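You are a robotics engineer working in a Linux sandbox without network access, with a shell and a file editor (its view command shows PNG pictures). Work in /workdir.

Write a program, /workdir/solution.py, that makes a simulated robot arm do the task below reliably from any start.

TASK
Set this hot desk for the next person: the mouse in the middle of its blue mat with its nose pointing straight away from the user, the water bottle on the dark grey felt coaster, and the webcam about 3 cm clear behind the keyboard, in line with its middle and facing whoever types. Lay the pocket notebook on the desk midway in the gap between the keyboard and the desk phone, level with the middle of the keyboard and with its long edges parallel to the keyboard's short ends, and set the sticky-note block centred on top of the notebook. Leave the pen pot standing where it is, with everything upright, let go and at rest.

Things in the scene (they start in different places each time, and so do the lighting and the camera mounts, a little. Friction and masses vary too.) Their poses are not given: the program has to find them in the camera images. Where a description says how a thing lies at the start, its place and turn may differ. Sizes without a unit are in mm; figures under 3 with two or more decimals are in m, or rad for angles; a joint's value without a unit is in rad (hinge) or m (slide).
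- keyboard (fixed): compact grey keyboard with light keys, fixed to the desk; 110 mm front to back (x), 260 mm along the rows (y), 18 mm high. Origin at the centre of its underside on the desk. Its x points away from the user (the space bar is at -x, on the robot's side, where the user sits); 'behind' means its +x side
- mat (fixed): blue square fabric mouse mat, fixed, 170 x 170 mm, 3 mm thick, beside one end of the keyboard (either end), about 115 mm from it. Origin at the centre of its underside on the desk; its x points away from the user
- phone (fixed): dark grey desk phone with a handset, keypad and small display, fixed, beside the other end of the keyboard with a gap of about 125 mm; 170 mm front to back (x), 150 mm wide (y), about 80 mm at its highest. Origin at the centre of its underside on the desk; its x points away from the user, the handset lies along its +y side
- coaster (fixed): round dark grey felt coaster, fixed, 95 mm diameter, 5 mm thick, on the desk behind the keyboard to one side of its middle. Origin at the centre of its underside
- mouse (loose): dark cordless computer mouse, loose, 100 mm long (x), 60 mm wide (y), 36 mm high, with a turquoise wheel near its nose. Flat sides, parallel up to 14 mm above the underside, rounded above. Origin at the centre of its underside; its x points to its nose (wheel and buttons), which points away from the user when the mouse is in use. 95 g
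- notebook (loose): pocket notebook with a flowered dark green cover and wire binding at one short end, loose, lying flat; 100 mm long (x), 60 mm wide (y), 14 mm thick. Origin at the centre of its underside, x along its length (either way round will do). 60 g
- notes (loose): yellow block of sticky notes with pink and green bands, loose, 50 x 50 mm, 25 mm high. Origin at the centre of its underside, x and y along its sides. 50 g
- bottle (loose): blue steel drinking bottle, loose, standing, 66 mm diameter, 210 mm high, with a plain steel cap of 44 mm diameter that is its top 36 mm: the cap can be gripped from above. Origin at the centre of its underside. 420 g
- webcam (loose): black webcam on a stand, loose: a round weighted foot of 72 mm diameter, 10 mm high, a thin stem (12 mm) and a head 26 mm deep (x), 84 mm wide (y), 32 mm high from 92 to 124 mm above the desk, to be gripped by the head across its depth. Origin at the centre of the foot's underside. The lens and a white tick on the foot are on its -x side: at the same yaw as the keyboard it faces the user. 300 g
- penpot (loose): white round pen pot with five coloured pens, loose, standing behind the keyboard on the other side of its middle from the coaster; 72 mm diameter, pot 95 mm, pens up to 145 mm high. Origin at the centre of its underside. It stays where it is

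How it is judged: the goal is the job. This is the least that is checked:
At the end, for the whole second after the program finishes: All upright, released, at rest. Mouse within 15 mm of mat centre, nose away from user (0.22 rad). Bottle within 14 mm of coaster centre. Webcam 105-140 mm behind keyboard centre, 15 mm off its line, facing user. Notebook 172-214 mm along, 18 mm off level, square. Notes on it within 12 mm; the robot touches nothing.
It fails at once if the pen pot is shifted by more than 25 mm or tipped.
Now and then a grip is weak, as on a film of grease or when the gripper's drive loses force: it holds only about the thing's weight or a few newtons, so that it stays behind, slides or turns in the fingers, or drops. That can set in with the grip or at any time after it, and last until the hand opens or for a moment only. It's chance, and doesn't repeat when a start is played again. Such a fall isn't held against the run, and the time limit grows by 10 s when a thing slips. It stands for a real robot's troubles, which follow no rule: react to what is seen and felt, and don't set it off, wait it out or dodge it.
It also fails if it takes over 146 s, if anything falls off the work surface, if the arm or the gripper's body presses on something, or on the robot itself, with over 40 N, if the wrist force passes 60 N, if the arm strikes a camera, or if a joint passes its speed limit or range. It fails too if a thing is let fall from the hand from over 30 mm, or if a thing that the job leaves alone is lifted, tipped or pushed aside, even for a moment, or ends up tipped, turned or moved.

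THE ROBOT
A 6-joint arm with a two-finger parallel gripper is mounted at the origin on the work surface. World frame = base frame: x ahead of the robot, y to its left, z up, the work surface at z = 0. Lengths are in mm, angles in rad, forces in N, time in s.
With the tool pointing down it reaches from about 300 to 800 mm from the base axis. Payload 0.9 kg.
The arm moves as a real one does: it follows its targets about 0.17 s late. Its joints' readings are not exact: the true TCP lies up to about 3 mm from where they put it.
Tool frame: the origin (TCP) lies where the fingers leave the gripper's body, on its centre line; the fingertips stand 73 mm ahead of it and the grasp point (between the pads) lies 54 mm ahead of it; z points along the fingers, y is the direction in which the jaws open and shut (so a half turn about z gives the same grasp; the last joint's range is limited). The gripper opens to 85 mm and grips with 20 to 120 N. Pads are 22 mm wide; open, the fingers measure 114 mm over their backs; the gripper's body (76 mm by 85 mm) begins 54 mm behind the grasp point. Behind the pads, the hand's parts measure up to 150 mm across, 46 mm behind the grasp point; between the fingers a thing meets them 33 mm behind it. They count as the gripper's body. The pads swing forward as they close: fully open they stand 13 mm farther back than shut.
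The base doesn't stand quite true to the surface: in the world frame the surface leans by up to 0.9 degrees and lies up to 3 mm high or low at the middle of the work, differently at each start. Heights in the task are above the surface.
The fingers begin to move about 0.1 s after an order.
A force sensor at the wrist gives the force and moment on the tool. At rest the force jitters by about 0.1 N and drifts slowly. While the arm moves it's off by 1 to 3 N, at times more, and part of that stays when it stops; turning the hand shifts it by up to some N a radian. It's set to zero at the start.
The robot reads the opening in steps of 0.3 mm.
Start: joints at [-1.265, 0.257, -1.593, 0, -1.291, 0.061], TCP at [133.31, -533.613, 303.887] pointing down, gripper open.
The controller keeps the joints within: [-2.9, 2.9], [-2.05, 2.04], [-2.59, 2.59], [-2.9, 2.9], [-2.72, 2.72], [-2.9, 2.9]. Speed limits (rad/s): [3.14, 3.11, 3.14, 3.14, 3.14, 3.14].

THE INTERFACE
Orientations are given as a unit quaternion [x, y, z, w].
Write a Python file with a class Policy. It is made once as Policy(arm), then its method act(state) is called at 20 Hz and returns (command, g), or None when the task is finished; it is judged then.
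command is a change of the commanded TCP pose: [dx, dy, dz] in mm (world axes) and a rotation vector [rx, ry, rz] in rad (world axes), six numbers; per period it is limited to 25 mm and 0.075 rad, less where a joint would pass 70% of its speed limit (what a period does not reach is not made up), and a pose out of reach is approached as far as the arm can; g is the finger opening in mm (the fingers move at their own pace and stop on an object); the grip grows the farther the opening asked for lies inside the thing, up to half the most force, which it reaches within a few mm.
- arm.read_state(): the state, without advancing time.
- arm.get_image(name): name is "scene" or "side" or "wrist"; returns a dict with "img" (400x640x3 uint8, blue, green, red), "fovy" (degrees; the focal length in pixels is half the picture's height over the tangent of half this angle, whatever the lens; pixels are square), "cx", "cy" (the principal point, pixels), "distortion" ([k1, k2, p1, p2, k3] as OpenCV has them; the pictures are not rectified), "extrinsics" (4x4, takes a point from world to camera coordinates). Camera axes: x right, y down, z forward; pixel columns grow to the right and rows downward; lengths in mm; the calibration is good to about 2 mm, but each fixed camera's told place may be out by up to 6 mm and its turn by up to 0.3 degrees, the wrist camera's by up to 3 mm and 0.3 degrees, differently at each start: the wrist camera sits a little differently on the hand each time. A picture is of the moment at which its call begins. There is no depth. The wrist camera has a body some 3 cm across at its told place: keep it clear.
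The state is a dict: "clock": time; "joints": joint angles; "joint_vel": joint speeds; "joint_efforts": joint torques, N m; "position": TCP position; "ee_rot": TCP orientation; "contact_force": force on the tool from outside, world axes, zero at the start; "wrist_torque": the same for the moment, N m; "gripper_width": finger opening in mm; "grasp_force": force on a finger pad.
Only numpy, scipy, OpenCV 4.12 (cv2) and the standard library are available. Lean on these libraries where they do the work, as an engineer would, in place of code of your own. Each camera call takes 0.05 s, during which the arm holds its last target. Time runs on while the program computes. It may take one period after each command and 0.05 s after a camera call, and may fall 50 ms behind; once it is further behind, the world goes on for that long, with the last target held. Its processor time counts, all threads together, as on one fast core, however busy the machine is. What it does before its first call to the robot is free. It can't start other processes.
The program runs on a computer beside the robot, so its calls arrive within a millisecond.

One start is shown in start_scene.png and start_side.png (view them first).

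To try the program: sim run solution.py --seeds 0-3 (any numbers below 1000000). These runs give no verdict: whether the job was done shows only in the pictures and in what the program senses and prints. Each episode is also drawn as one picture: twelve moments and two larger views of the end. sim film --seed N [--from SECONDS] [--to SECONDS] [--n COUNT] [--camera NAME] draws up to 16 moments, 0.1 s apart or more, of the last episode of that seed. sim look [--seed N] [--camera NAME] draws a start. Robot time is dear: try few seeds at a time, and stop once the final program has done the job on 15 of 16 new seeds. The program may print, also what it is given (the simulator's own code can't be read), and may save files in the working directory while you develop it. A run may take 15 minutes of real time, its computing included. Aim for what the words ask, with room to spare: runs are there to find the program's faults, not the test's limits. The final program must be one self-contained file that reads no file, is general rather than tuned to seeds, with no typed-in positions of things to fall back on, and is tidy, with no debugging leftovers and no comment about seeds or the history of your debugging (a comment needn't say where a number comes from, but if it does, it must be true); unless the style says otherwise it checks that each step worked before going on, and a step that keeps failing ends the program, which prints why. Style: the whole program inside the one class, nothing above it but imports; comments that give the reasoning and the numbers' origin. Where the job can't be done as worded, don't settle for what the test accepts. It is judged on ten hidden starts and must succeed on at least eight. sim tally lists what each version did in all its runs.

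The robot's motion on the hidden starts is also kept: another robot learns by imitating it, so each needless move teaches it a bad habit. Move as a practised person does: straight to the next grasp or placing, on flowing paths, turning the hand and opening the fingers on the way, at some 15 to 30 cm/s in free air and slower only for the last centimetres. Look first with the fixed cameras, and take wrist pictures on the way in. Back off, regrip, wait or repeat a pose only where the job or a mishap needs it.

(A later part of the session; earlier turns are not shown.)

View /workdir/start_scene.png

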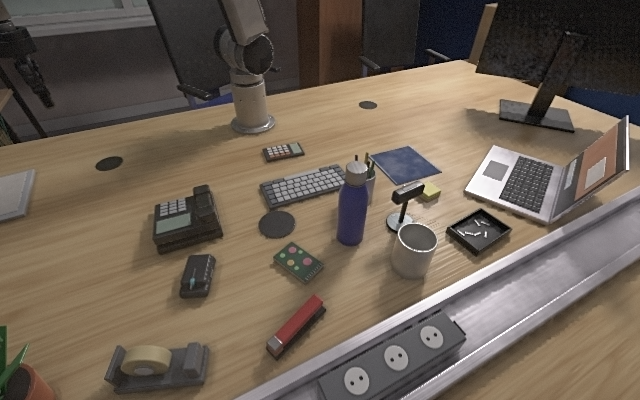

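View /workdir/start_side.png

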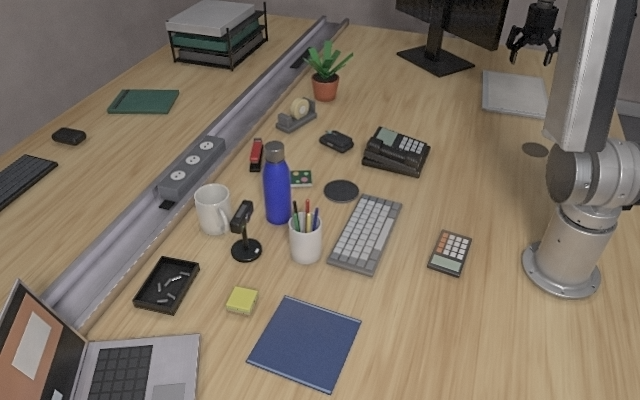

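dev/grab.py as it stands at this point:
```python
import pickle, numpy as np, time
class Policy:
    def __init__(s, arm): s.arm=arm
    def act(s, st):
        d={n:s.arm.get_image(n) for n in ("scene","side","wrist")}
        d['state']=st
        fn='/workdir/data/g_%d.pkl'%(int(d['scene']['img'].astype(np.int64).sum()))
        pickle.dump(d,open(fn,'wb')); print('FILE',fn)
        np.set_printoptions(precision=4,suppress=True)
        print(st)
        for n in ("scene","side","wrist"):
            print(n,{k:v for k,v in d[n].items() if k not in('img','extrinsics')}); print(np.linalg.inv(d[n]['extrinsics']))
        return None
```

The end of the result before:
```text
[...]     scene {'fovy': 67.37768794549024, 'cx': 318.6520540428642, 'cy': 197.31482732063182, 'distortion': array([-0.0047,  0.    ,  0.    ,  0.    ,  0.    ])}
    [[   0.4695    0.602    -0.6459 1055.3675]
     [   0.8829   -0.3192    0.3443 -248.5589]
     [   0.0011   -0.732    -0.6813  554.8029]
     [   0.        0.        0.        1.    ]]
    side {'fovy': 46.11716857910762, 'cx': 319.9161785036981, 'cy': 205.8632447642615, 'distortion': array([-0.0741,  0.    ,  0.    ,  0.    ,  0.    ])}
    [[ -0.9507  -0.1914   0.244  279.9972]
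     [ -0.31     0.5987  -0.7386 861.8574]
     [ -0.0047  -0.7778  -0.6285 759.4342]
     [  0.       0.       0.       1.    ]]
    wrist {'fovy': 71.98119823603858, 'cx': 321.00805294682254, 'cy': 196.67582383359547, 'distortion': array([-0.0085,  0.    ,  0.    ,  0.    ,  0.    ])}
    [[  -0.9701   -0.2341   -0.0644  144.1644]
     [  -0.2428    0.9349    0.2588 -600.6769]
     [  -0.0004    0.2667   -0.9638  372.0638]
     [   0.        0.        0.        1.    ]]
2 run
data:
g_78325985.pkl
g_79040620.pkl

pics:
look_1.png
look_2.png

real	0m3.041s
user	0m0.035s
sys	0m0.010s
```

```bash
cd /workdir; cat > dev/collect.sh <<'E'
sim run dev/grab.py --seeds $1 | awk '/^seed/{s=$2; sub(":","",s)} /FILE/{print "mv",$2,"/workdir/data/s"s".pkl"}' | sh
E
mv data/g_78325985.pkl data/s0.pkl; mv data/g_79040620.pkl data/s1.pkl; sh dev/collect.sh 2-23; ls data
cat > dev/common.py <<'E'
import pickle,numpy as np,cv2
def load(s): return pickle.load(open(f'/workdir/data/s{s}.pkl','rb'))
def proj(c,P):
    P=np.asarray(P,float);E=c['extrinsics'];q=P@E[:3,:3].T+E[:3,3]
    f=200/np.tan(np.radians(c['fovy'])/2);n=q[...,:2]/q[...,2:];r=(n**2).sum(-1,keepdims=True)
    return n*(1+c['distortion'][0]*r)*f+[c['cx'],c['cy']]
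def ortho(c,z=0,res=1.5,x0=150,x1=950,y0=-550,y1=550):
    X,Y=np.meshgrid(np.arange(x1,x0,-res),np.arange(y1,y0,-res),indexing='ij')
    uv=proj(c,np.stack([X,Y,X*0+z],-1)).astype(np.float32)
    return cv2.remap(c['img'],uv[...,0],uv[...,1],cv2.INTER_CUBIC)
def sheet(ims,n): 
    while len(ims)%n: ims.append(ims[0]*0)
    return np.vstack([np.hstack(ims[i:i+n]) for i in range(0,len(ims),n)])
E
cd dev; python3 -c "
from common import *
cv2.imwrite('../pics/a.png',sheet([load(s)['scene']['img'] for s in range(2,14)],3))
cv2.imwrite('../pics/b.png',sheet([load(s)['side']['img'] for s in range(2,14)],3))
"
```

View /workdir/pics/a.png

View /workdir/pics/b.png

```text
s0.pkl
s1.pkl
s10.pkl
s11.pkl
s12.pkl
s13.pkl
s14.pkl
s15.pkl
s16.pkl
s17.pkl
s18.pkl
s19.pkl
s2.pkl
s20.pkl
s21.pkl
s22.pkl
s23.pkl
s3.pkl
s4.pkl
s5.pkl
s6.pkl
s7.pkl
s8.pkl
s9.pkl
```

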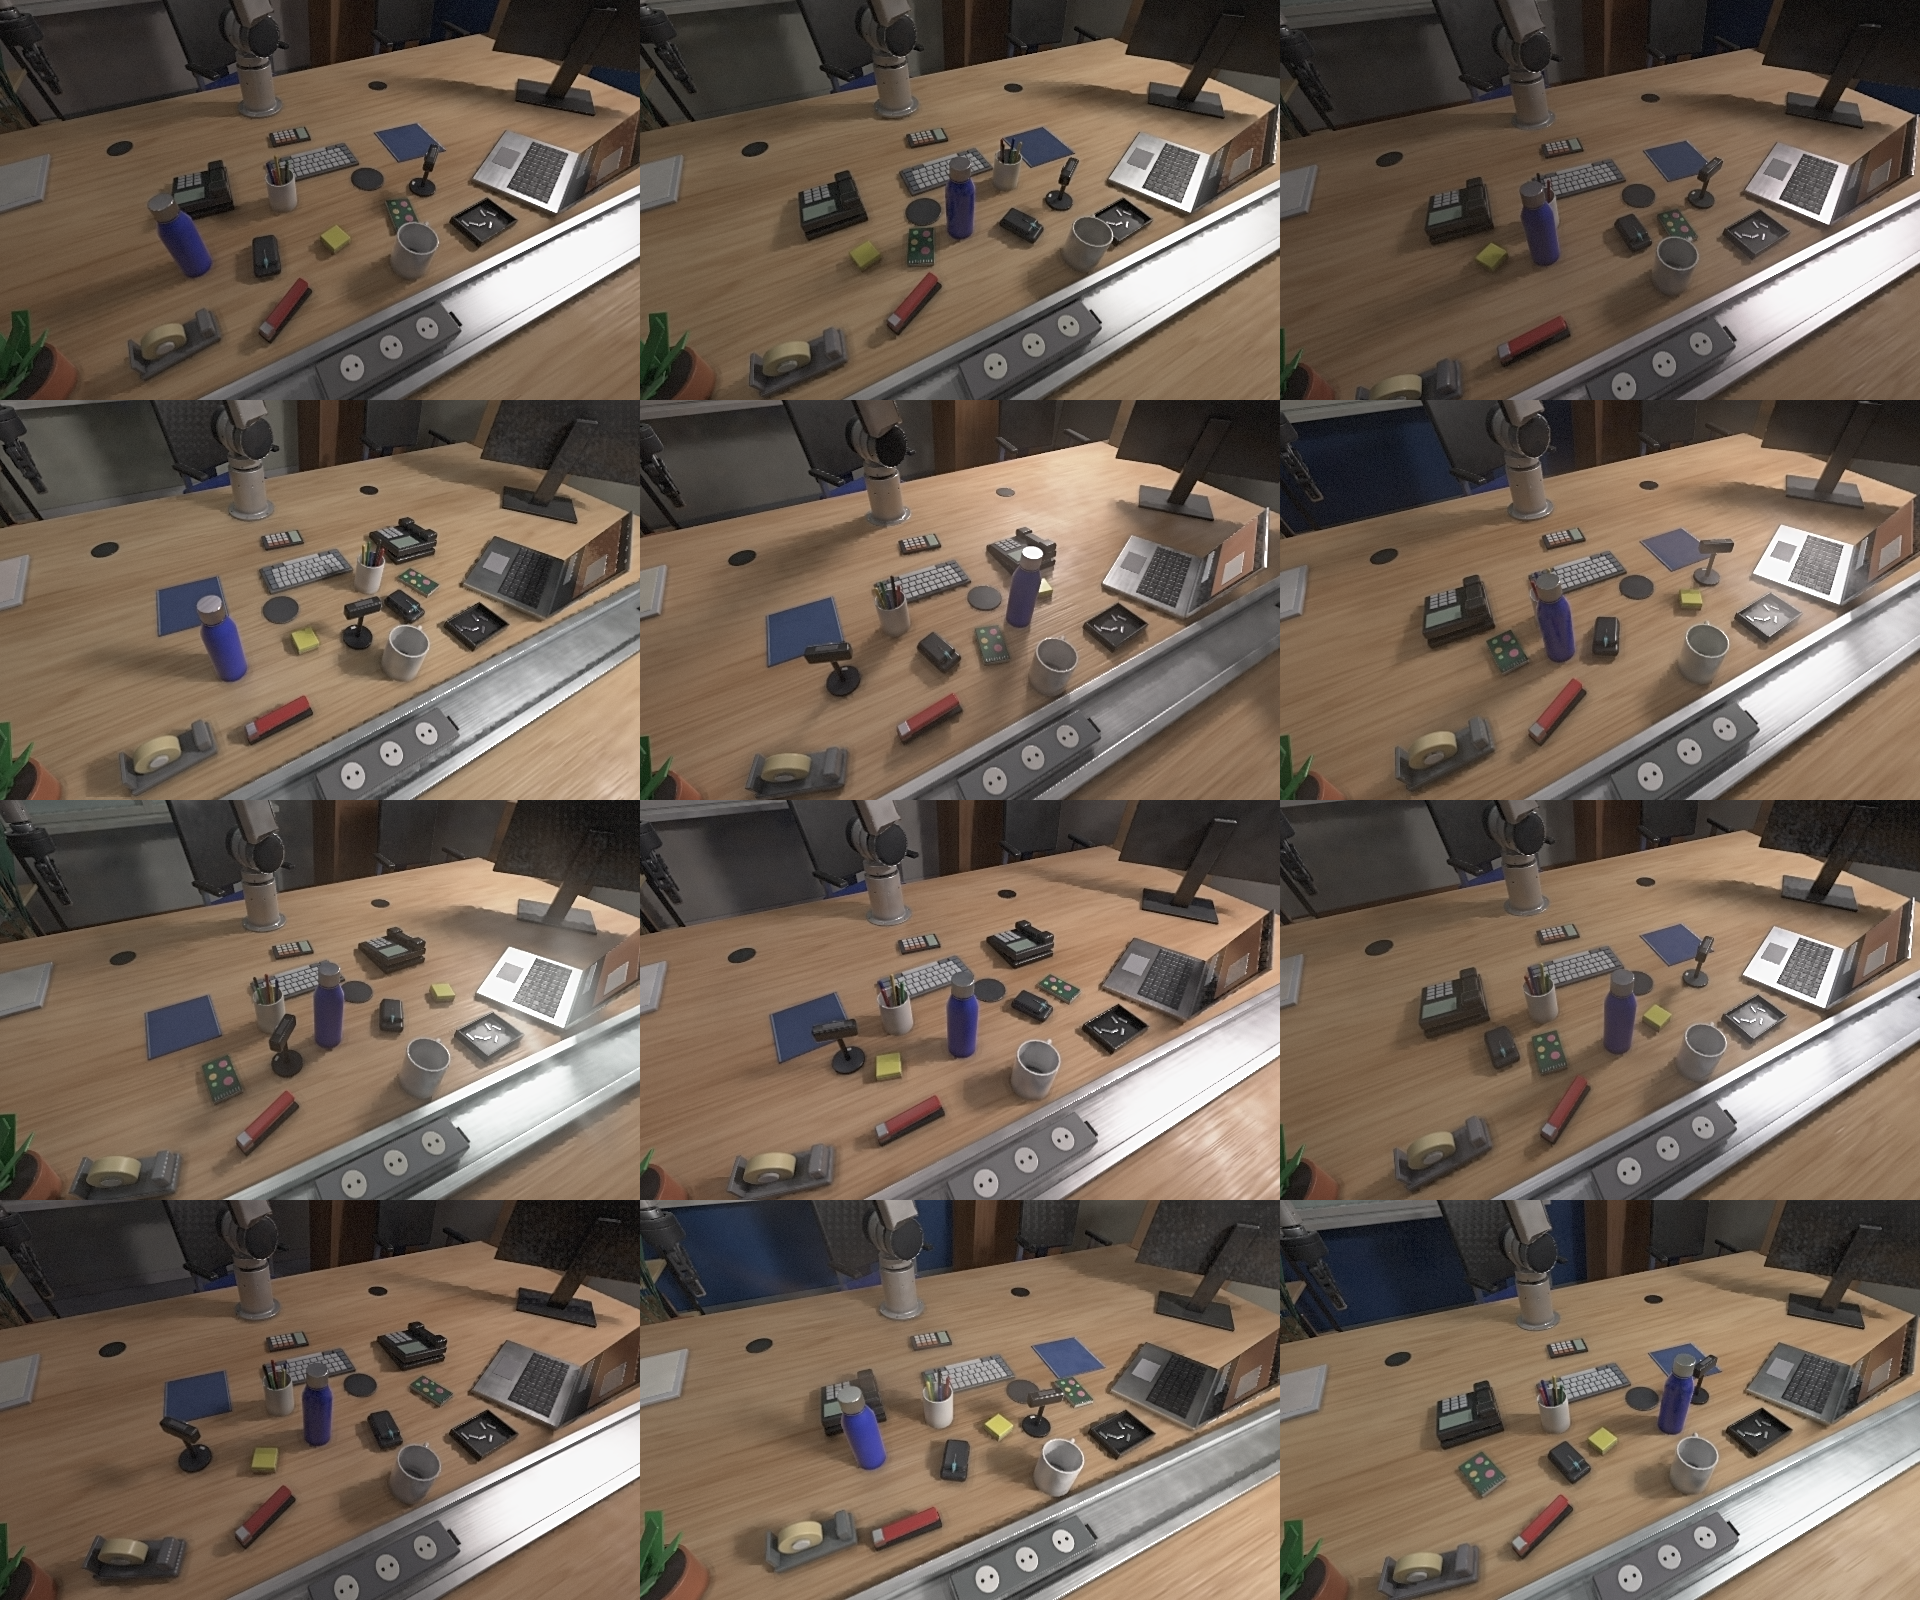

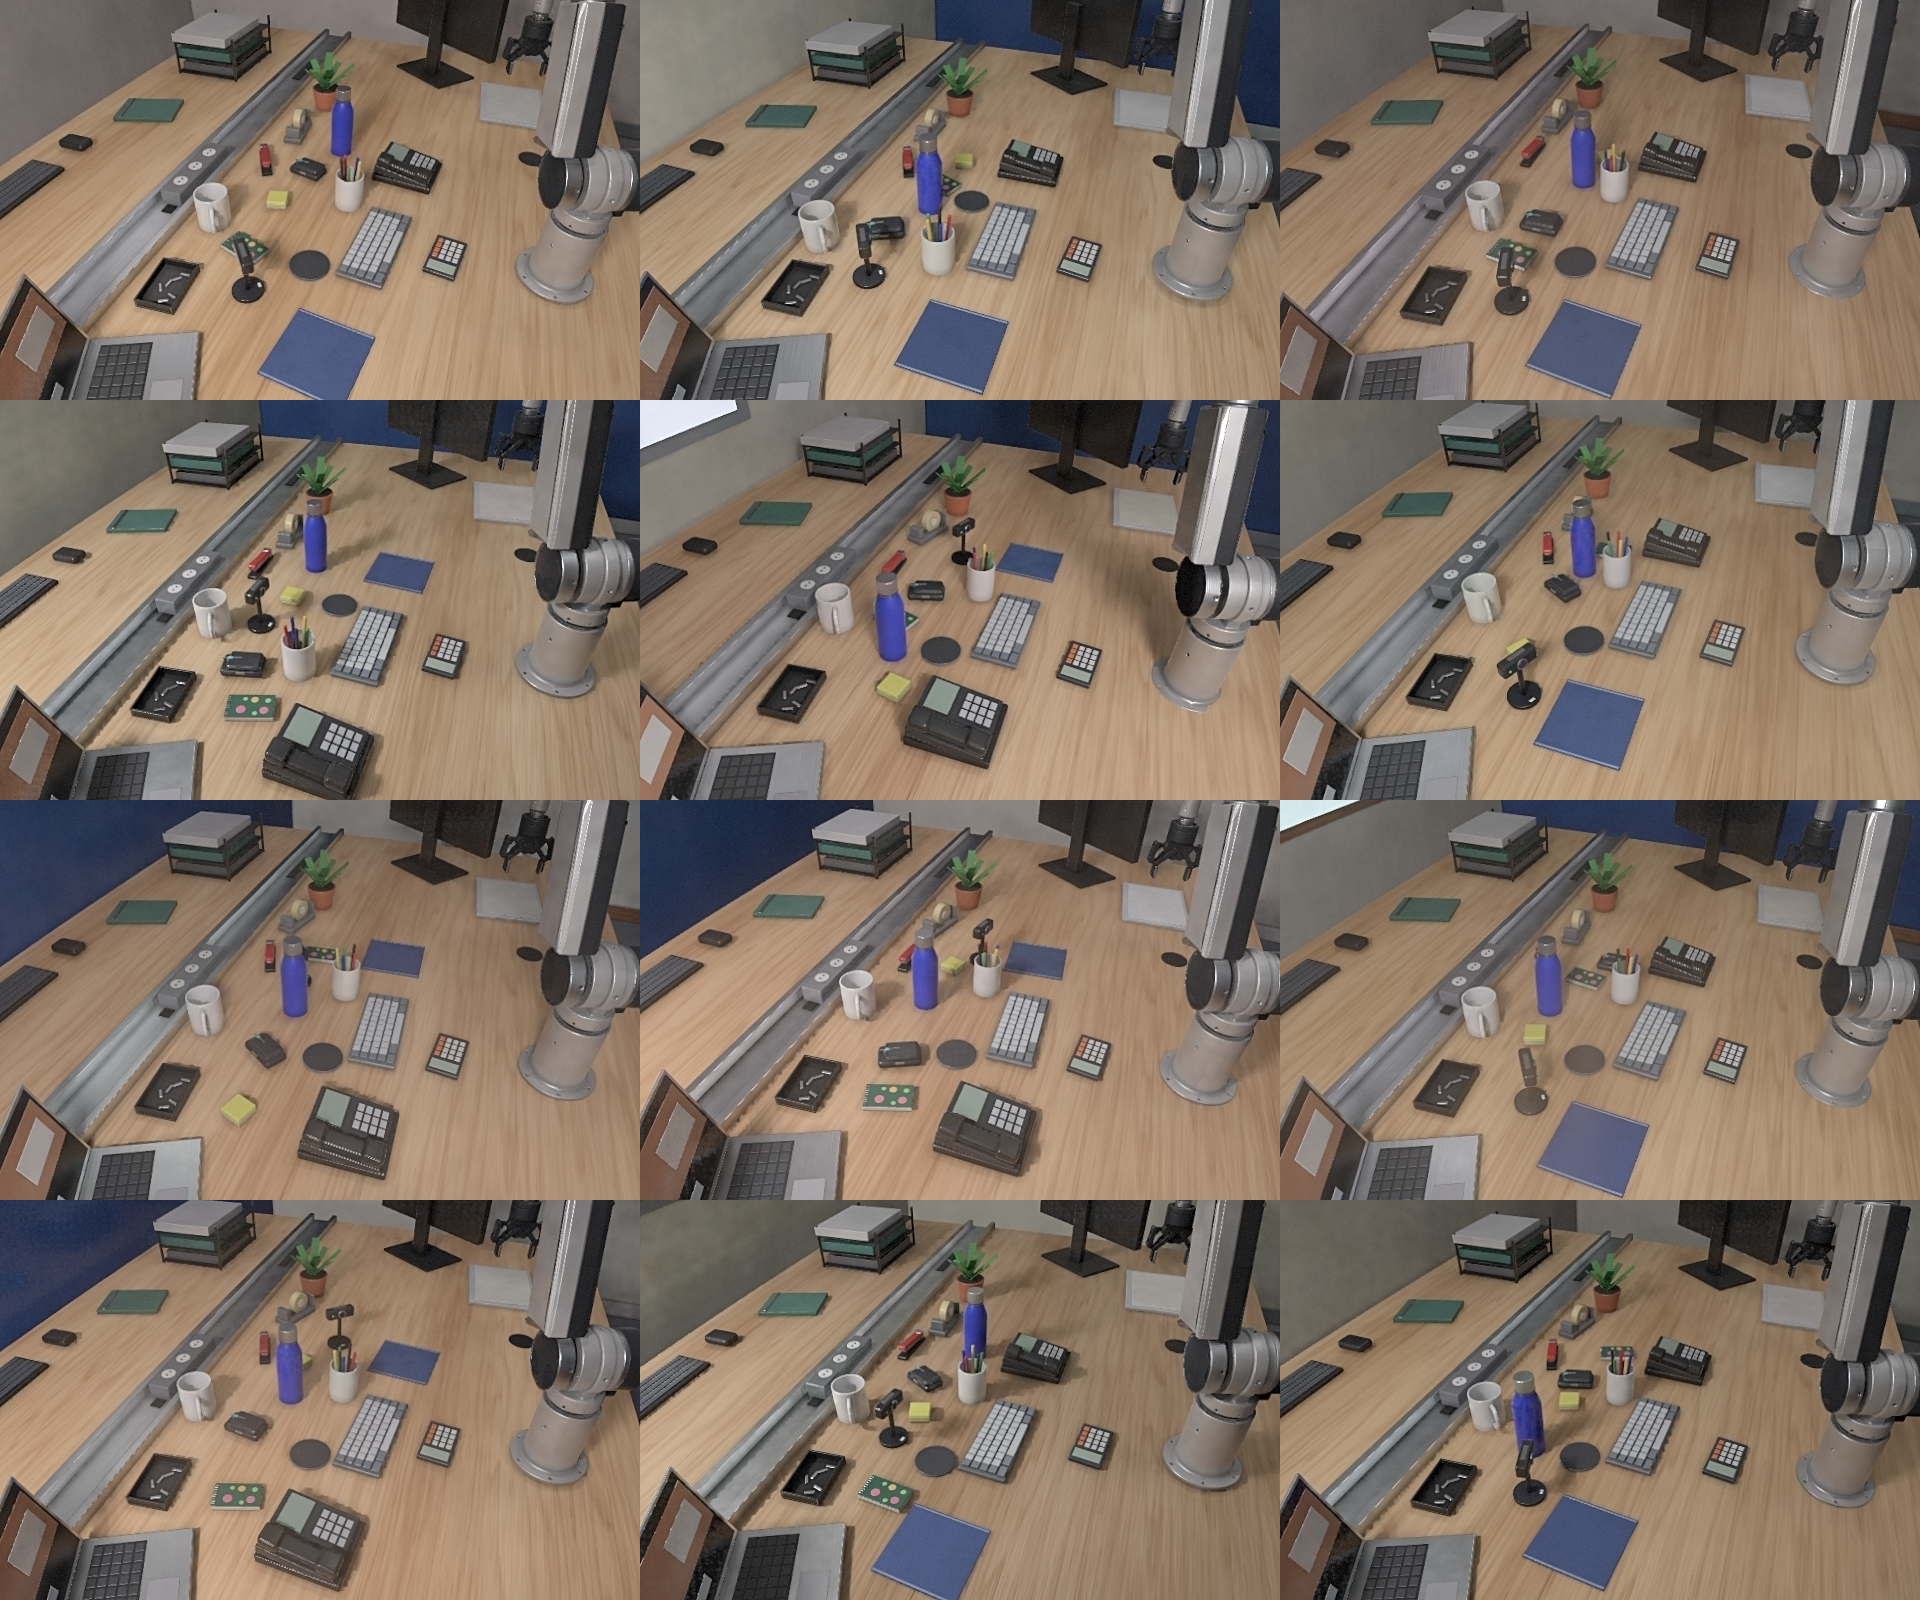

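```bash
cd /workdir/dev; python3 -c "
from common import *
ims=[]
for s in (0,2,5,6,8,10):
  for n in('scene','side'):
    o=ortho(load(s)[n],res=2,x0=200,x1=900,y0=-500,y1=500)
    for x in range(200,900,100): cv2.line(o,(0,(900-x)//2),(8,(900-x)//2),(0,0,255))
    for y in range(-500,500,100): cv2.line(o,((500-y)//2,0),((500-y)//2,8),(0,0,255))
    ims.append(o)
cv2.imwrite('../pics/a.png',sheet(ims,4))
ims=[cv2.resize(load(5)['scene']['img'][100:310,130:470],None,fx=3,fy=3,interpolation=cv2.INTER_CUBIC),cv2.resize(load(5)['side']['img'][150:360,130:470],None,fx=3,fy=3,interpolation=cv2.INTER_CUBIC),cv2.resize(load(10)['scene']['img'][100:310,130:470],None,fx=3,fy=3,interpolation=cv2.INTER_CUBIC),cv2.resize(load(10)['side']['img'][120:330,130:470],None,fx=3,fy=3,interpolation=cv2.INTER_CUBIC)]
cv2.imwrite('../pics/b.png',sheet(ims,2))
"
```

View /workdir/pics/a.png

View /workdir/pics/b.png

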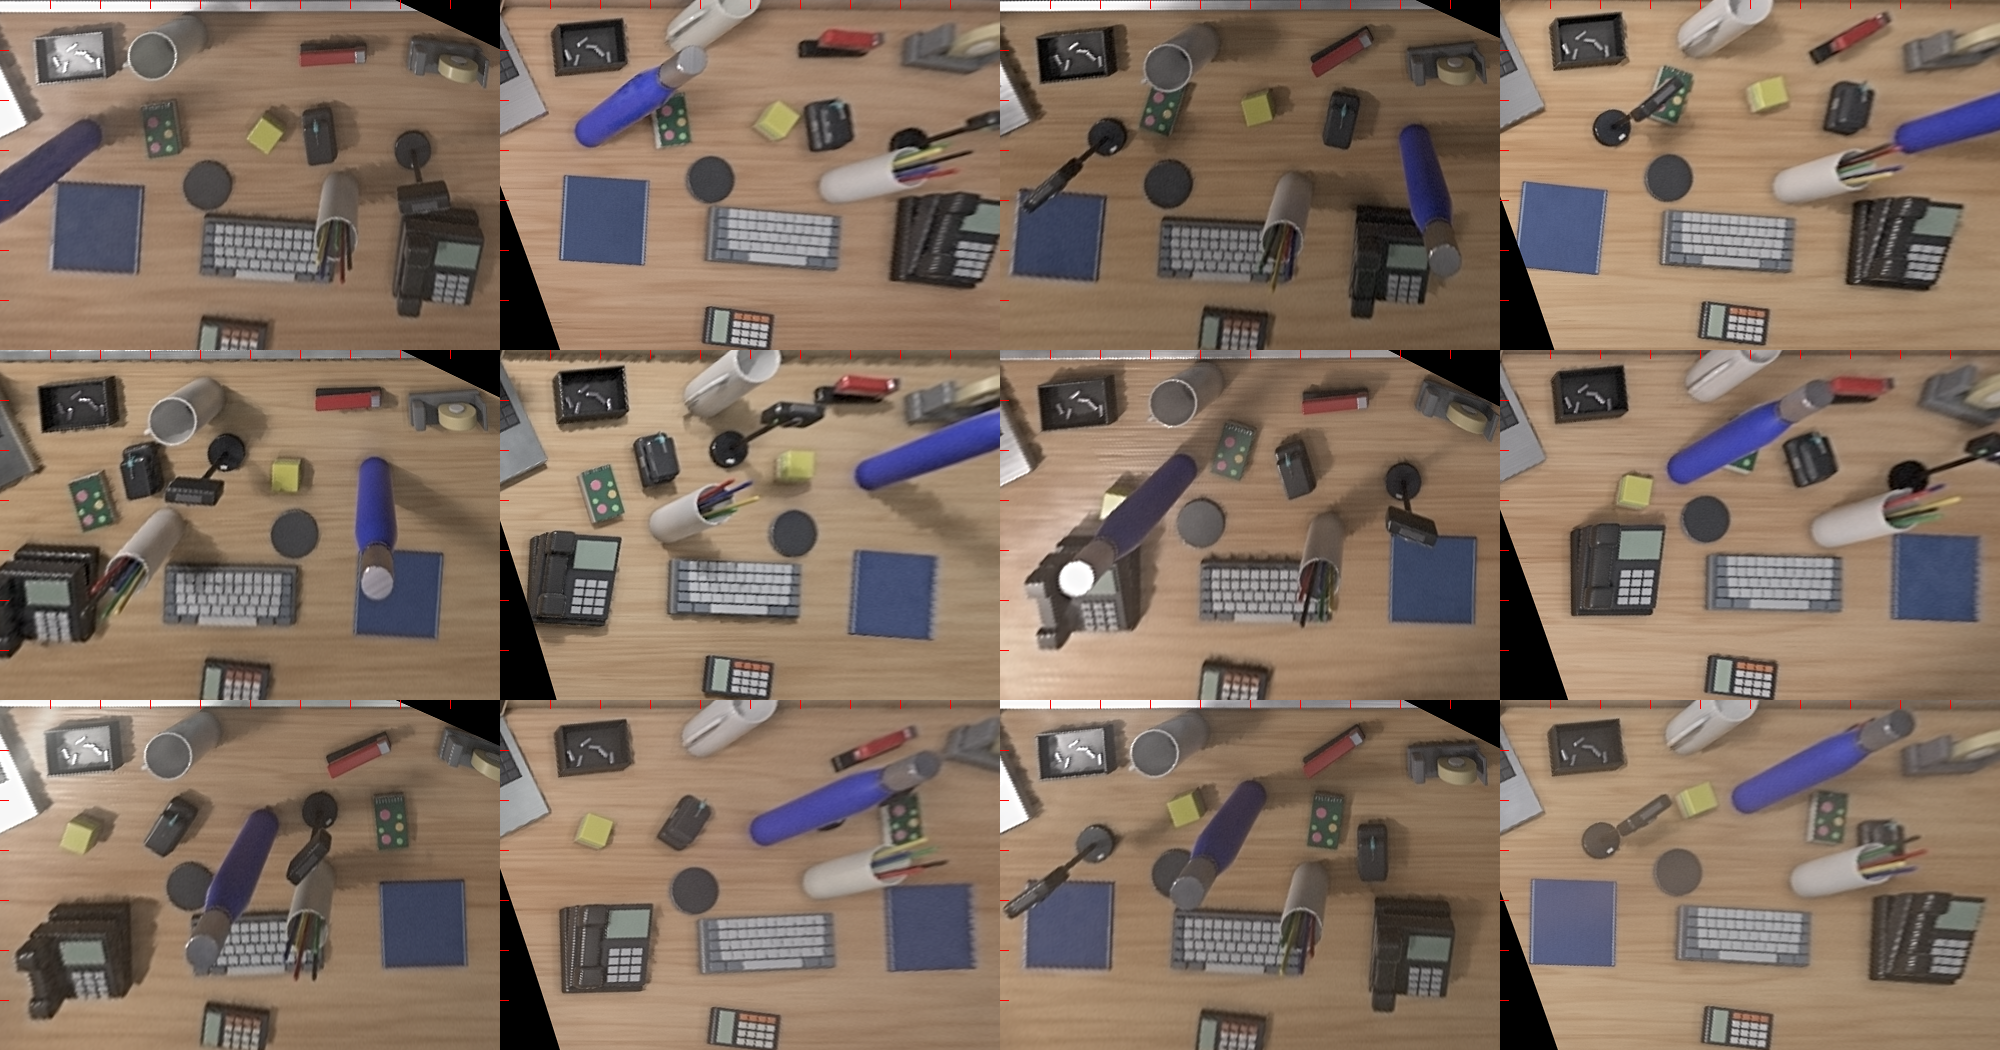

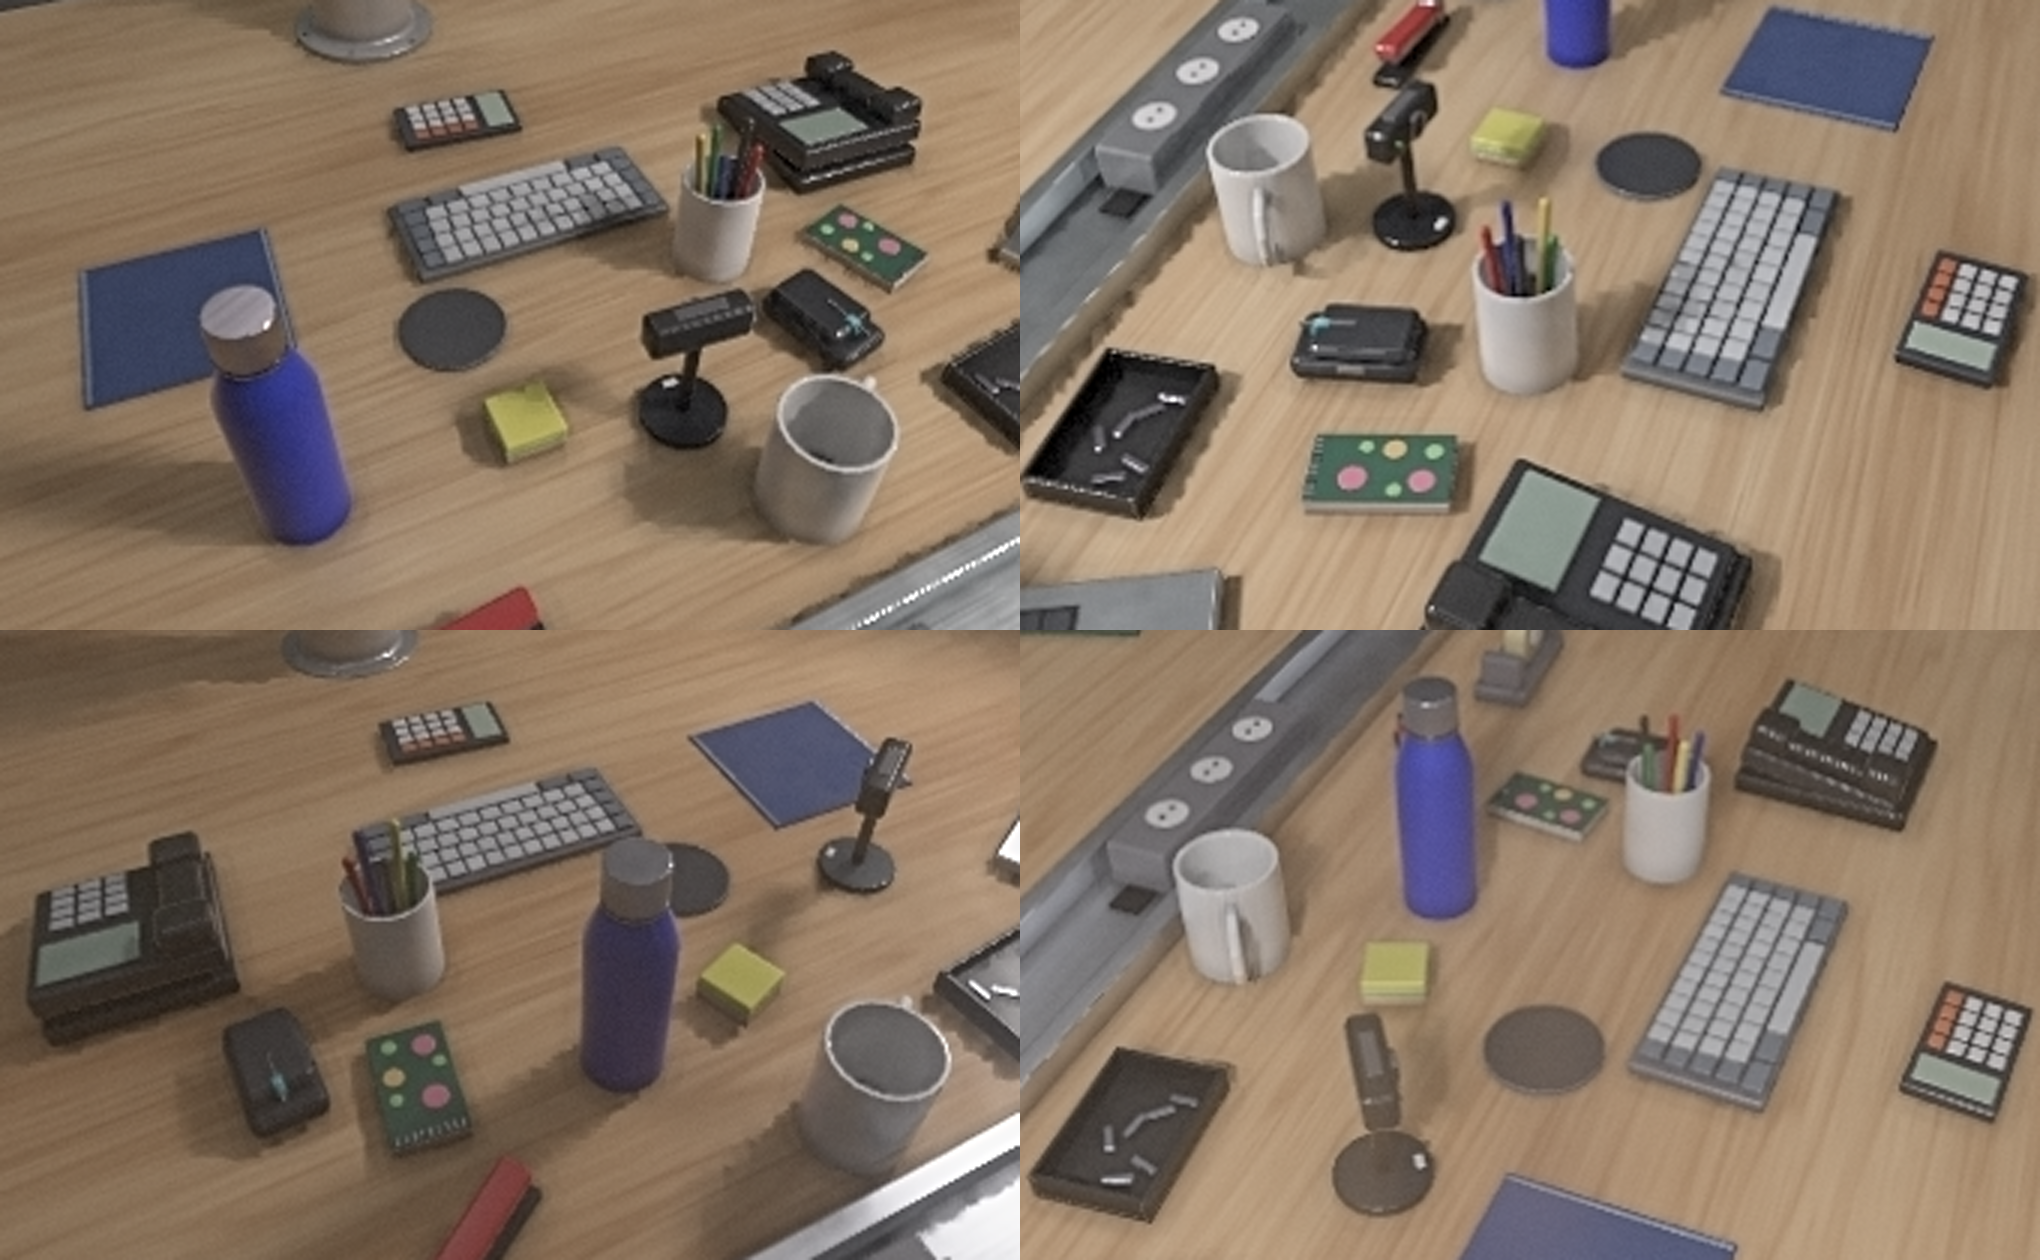

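```bash
cd /workdir; cat > dev/probe.py <<'E'
import pickle, numpy as np
from scipy.spatial.transform import Rotation as R
class Policy:
    def __init__(s, arm):
        s.arm=arm; s.gen=None; s.log=[]; s.pics=[]; s.g=85
    def act(s, st):
        s.st=st
        if s.gen is None:
            s.p=st['position'].copy(); s.R=R.from_quat(st['ee_rot']); s.gen=s.run()
        s.log.append(dict(st,cmd=s.p.copy(),g=s.g))
        r=next(s.gen,None)
        if r is None: pickle.dump((s.log,s.pics),open('/workdir/data/probe.pkl','wb'))
        return r
    def step(s,p,Rr):
        c=np.r_[p-s.p,(Rr*s.R.inv()).as_rotvec()]; s.p=np.array(p,float); s.R=Rr
        return c,s.g
    def go(s,p,yaw=0,v=250,w=8):
        p=np.array(p,float);p0=s.p.copy();R0=s.R;d=(R.from_euler('xz',[np.pi,yaw])*R0.inv()).as_rotvec()
        n=int(max(np.linalg.norm(p-p0)/v,np.linalg.norm(d)/1.0)*1.5*20)+4
        for i in range(1,n+1):
            u=i/n;u=u*u*(3-2*u); yield s.step(p0+(p-p0)*u,R.from_rotvec(d*u)*R0)
        yield from s.wait(w)
    def wait(s,n):
        for i in range(n): yield s.step(s.p,s.R)
    def pic(s,n='wrist'):
        s.pics.append(dict(s.arm.get_image(n),name=n,state=s.st))
    def touch(s):
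        f0=s.st['contact_force'][2]
        while s.st['contact_force'][2]-f0<3 and s.p[2]>45: yield s.step(s.p-[0,0,.5],s.R)
        print('touch',s.st['clock'],s.g,s.st['gripper_width'],s.st['position'],s.p,s.st['contact_force'])
        yield from s.go(s.p+[0,0,12],w=2)
    def run(s):
        s.pic('scene');s.pic('side')
        for p in ([400,-380,300],[400,-330,200],[420,-200,260],[500,-330,220],[610,-320,290],[610,-320,230],[660,-145,280],[660,-145,160],[660,-45,150],[660,160,150],[660,160,320],[635,320,330],[455,295,330],[455,295,160],[530,80,200],[400,-30,200]):
            yield from s.go(p); s.pic()
        yield from s.go([530,-20,90])
        for g in (85,70,60,44,0):
            s.g=g; yield from s.wait(14); s.pic(); s.pic('scene'); s.pic('side')
            yield from s.touch()
        yield from s.go([530,-20,300])
        yield from s.go([720,-100,400],-0.4)
        for g in (0,26,60,70,85):
            s.g=g; yield from s.wait(14); s.pic('scene')
        print(s.p,s.st['position'])
        yield from s.go([800,-100,420],-0.4,v=100); print(s.p,s.st['position'],s.st['joints'])
E
sim run dev/probe.py --seeds 0; cd dev; python3 -c "
from common import *
log,pics=pickle.load(open('../data/probe.pkl','rb'))
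w=[p['img'] for p in pics if p['name']=='wrist']
cv2.imwrite('../pics/a.png',sheet(w[:15],3))
cv2.imwrite('../pics/b.png',sheet([p['img'] for p in pics[-5:]]+[w[15],w[18],w[19],w[20]],3))
"
```

View /workdir/pics/a.png

View /workdir/pics/b.png

```text
seed 0: ran (50.75 s)
  peaks (forces smoothed over 0.04 s; joint_speed as a share of its limit): {'wrist_N': 16.97, 'joint_speed': 0.52}
  printed:
    touch 31.35 85 84.91600000000001 [530.06531837 -20.14830389  62.23316777] [530. -20.  60.] [-3.6120332  -0.17169922  9.80352772]
    touch 33.3 70 70.148 [530.59392235 -20.16633133  67.44701048] [530.  -20.   64.5] [-4.03798164  0.39376791 11.89080794]
    touch 35.45 60 59.92400000000001 [530.95944169 -20.23321008  70.02157492] [530. -20.  67.] [-4.05091434  0.04516654 14.46556453]
    touch 37.55 44 44.02 [530.6177431  -20.24447578  72.96434965] [530. -20.  70.] [-4.30754586  0.17905539 15.41435063]
    touch 39.75 0 0.0 [531.13285767 -20.16204464  74.91104093] [530. -20.  72.] [-3.81926206 -0.14326397  8.40331893]
    [ 720. -100.  400.] [ 720.05885206 -100.11803798  400.52116866]
    [ 800. -100.  420.] [783.50560609 -98.39790695 414.18024795] [-8.24832578e-02  1.12162350e+00 -2.66228471e-04 -9.87523360e-04
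     -2.00715354e+00  3.17238152e-01]
seed 0 drawn, picture: /workdir/pics/film_25_0.png
1 run
```

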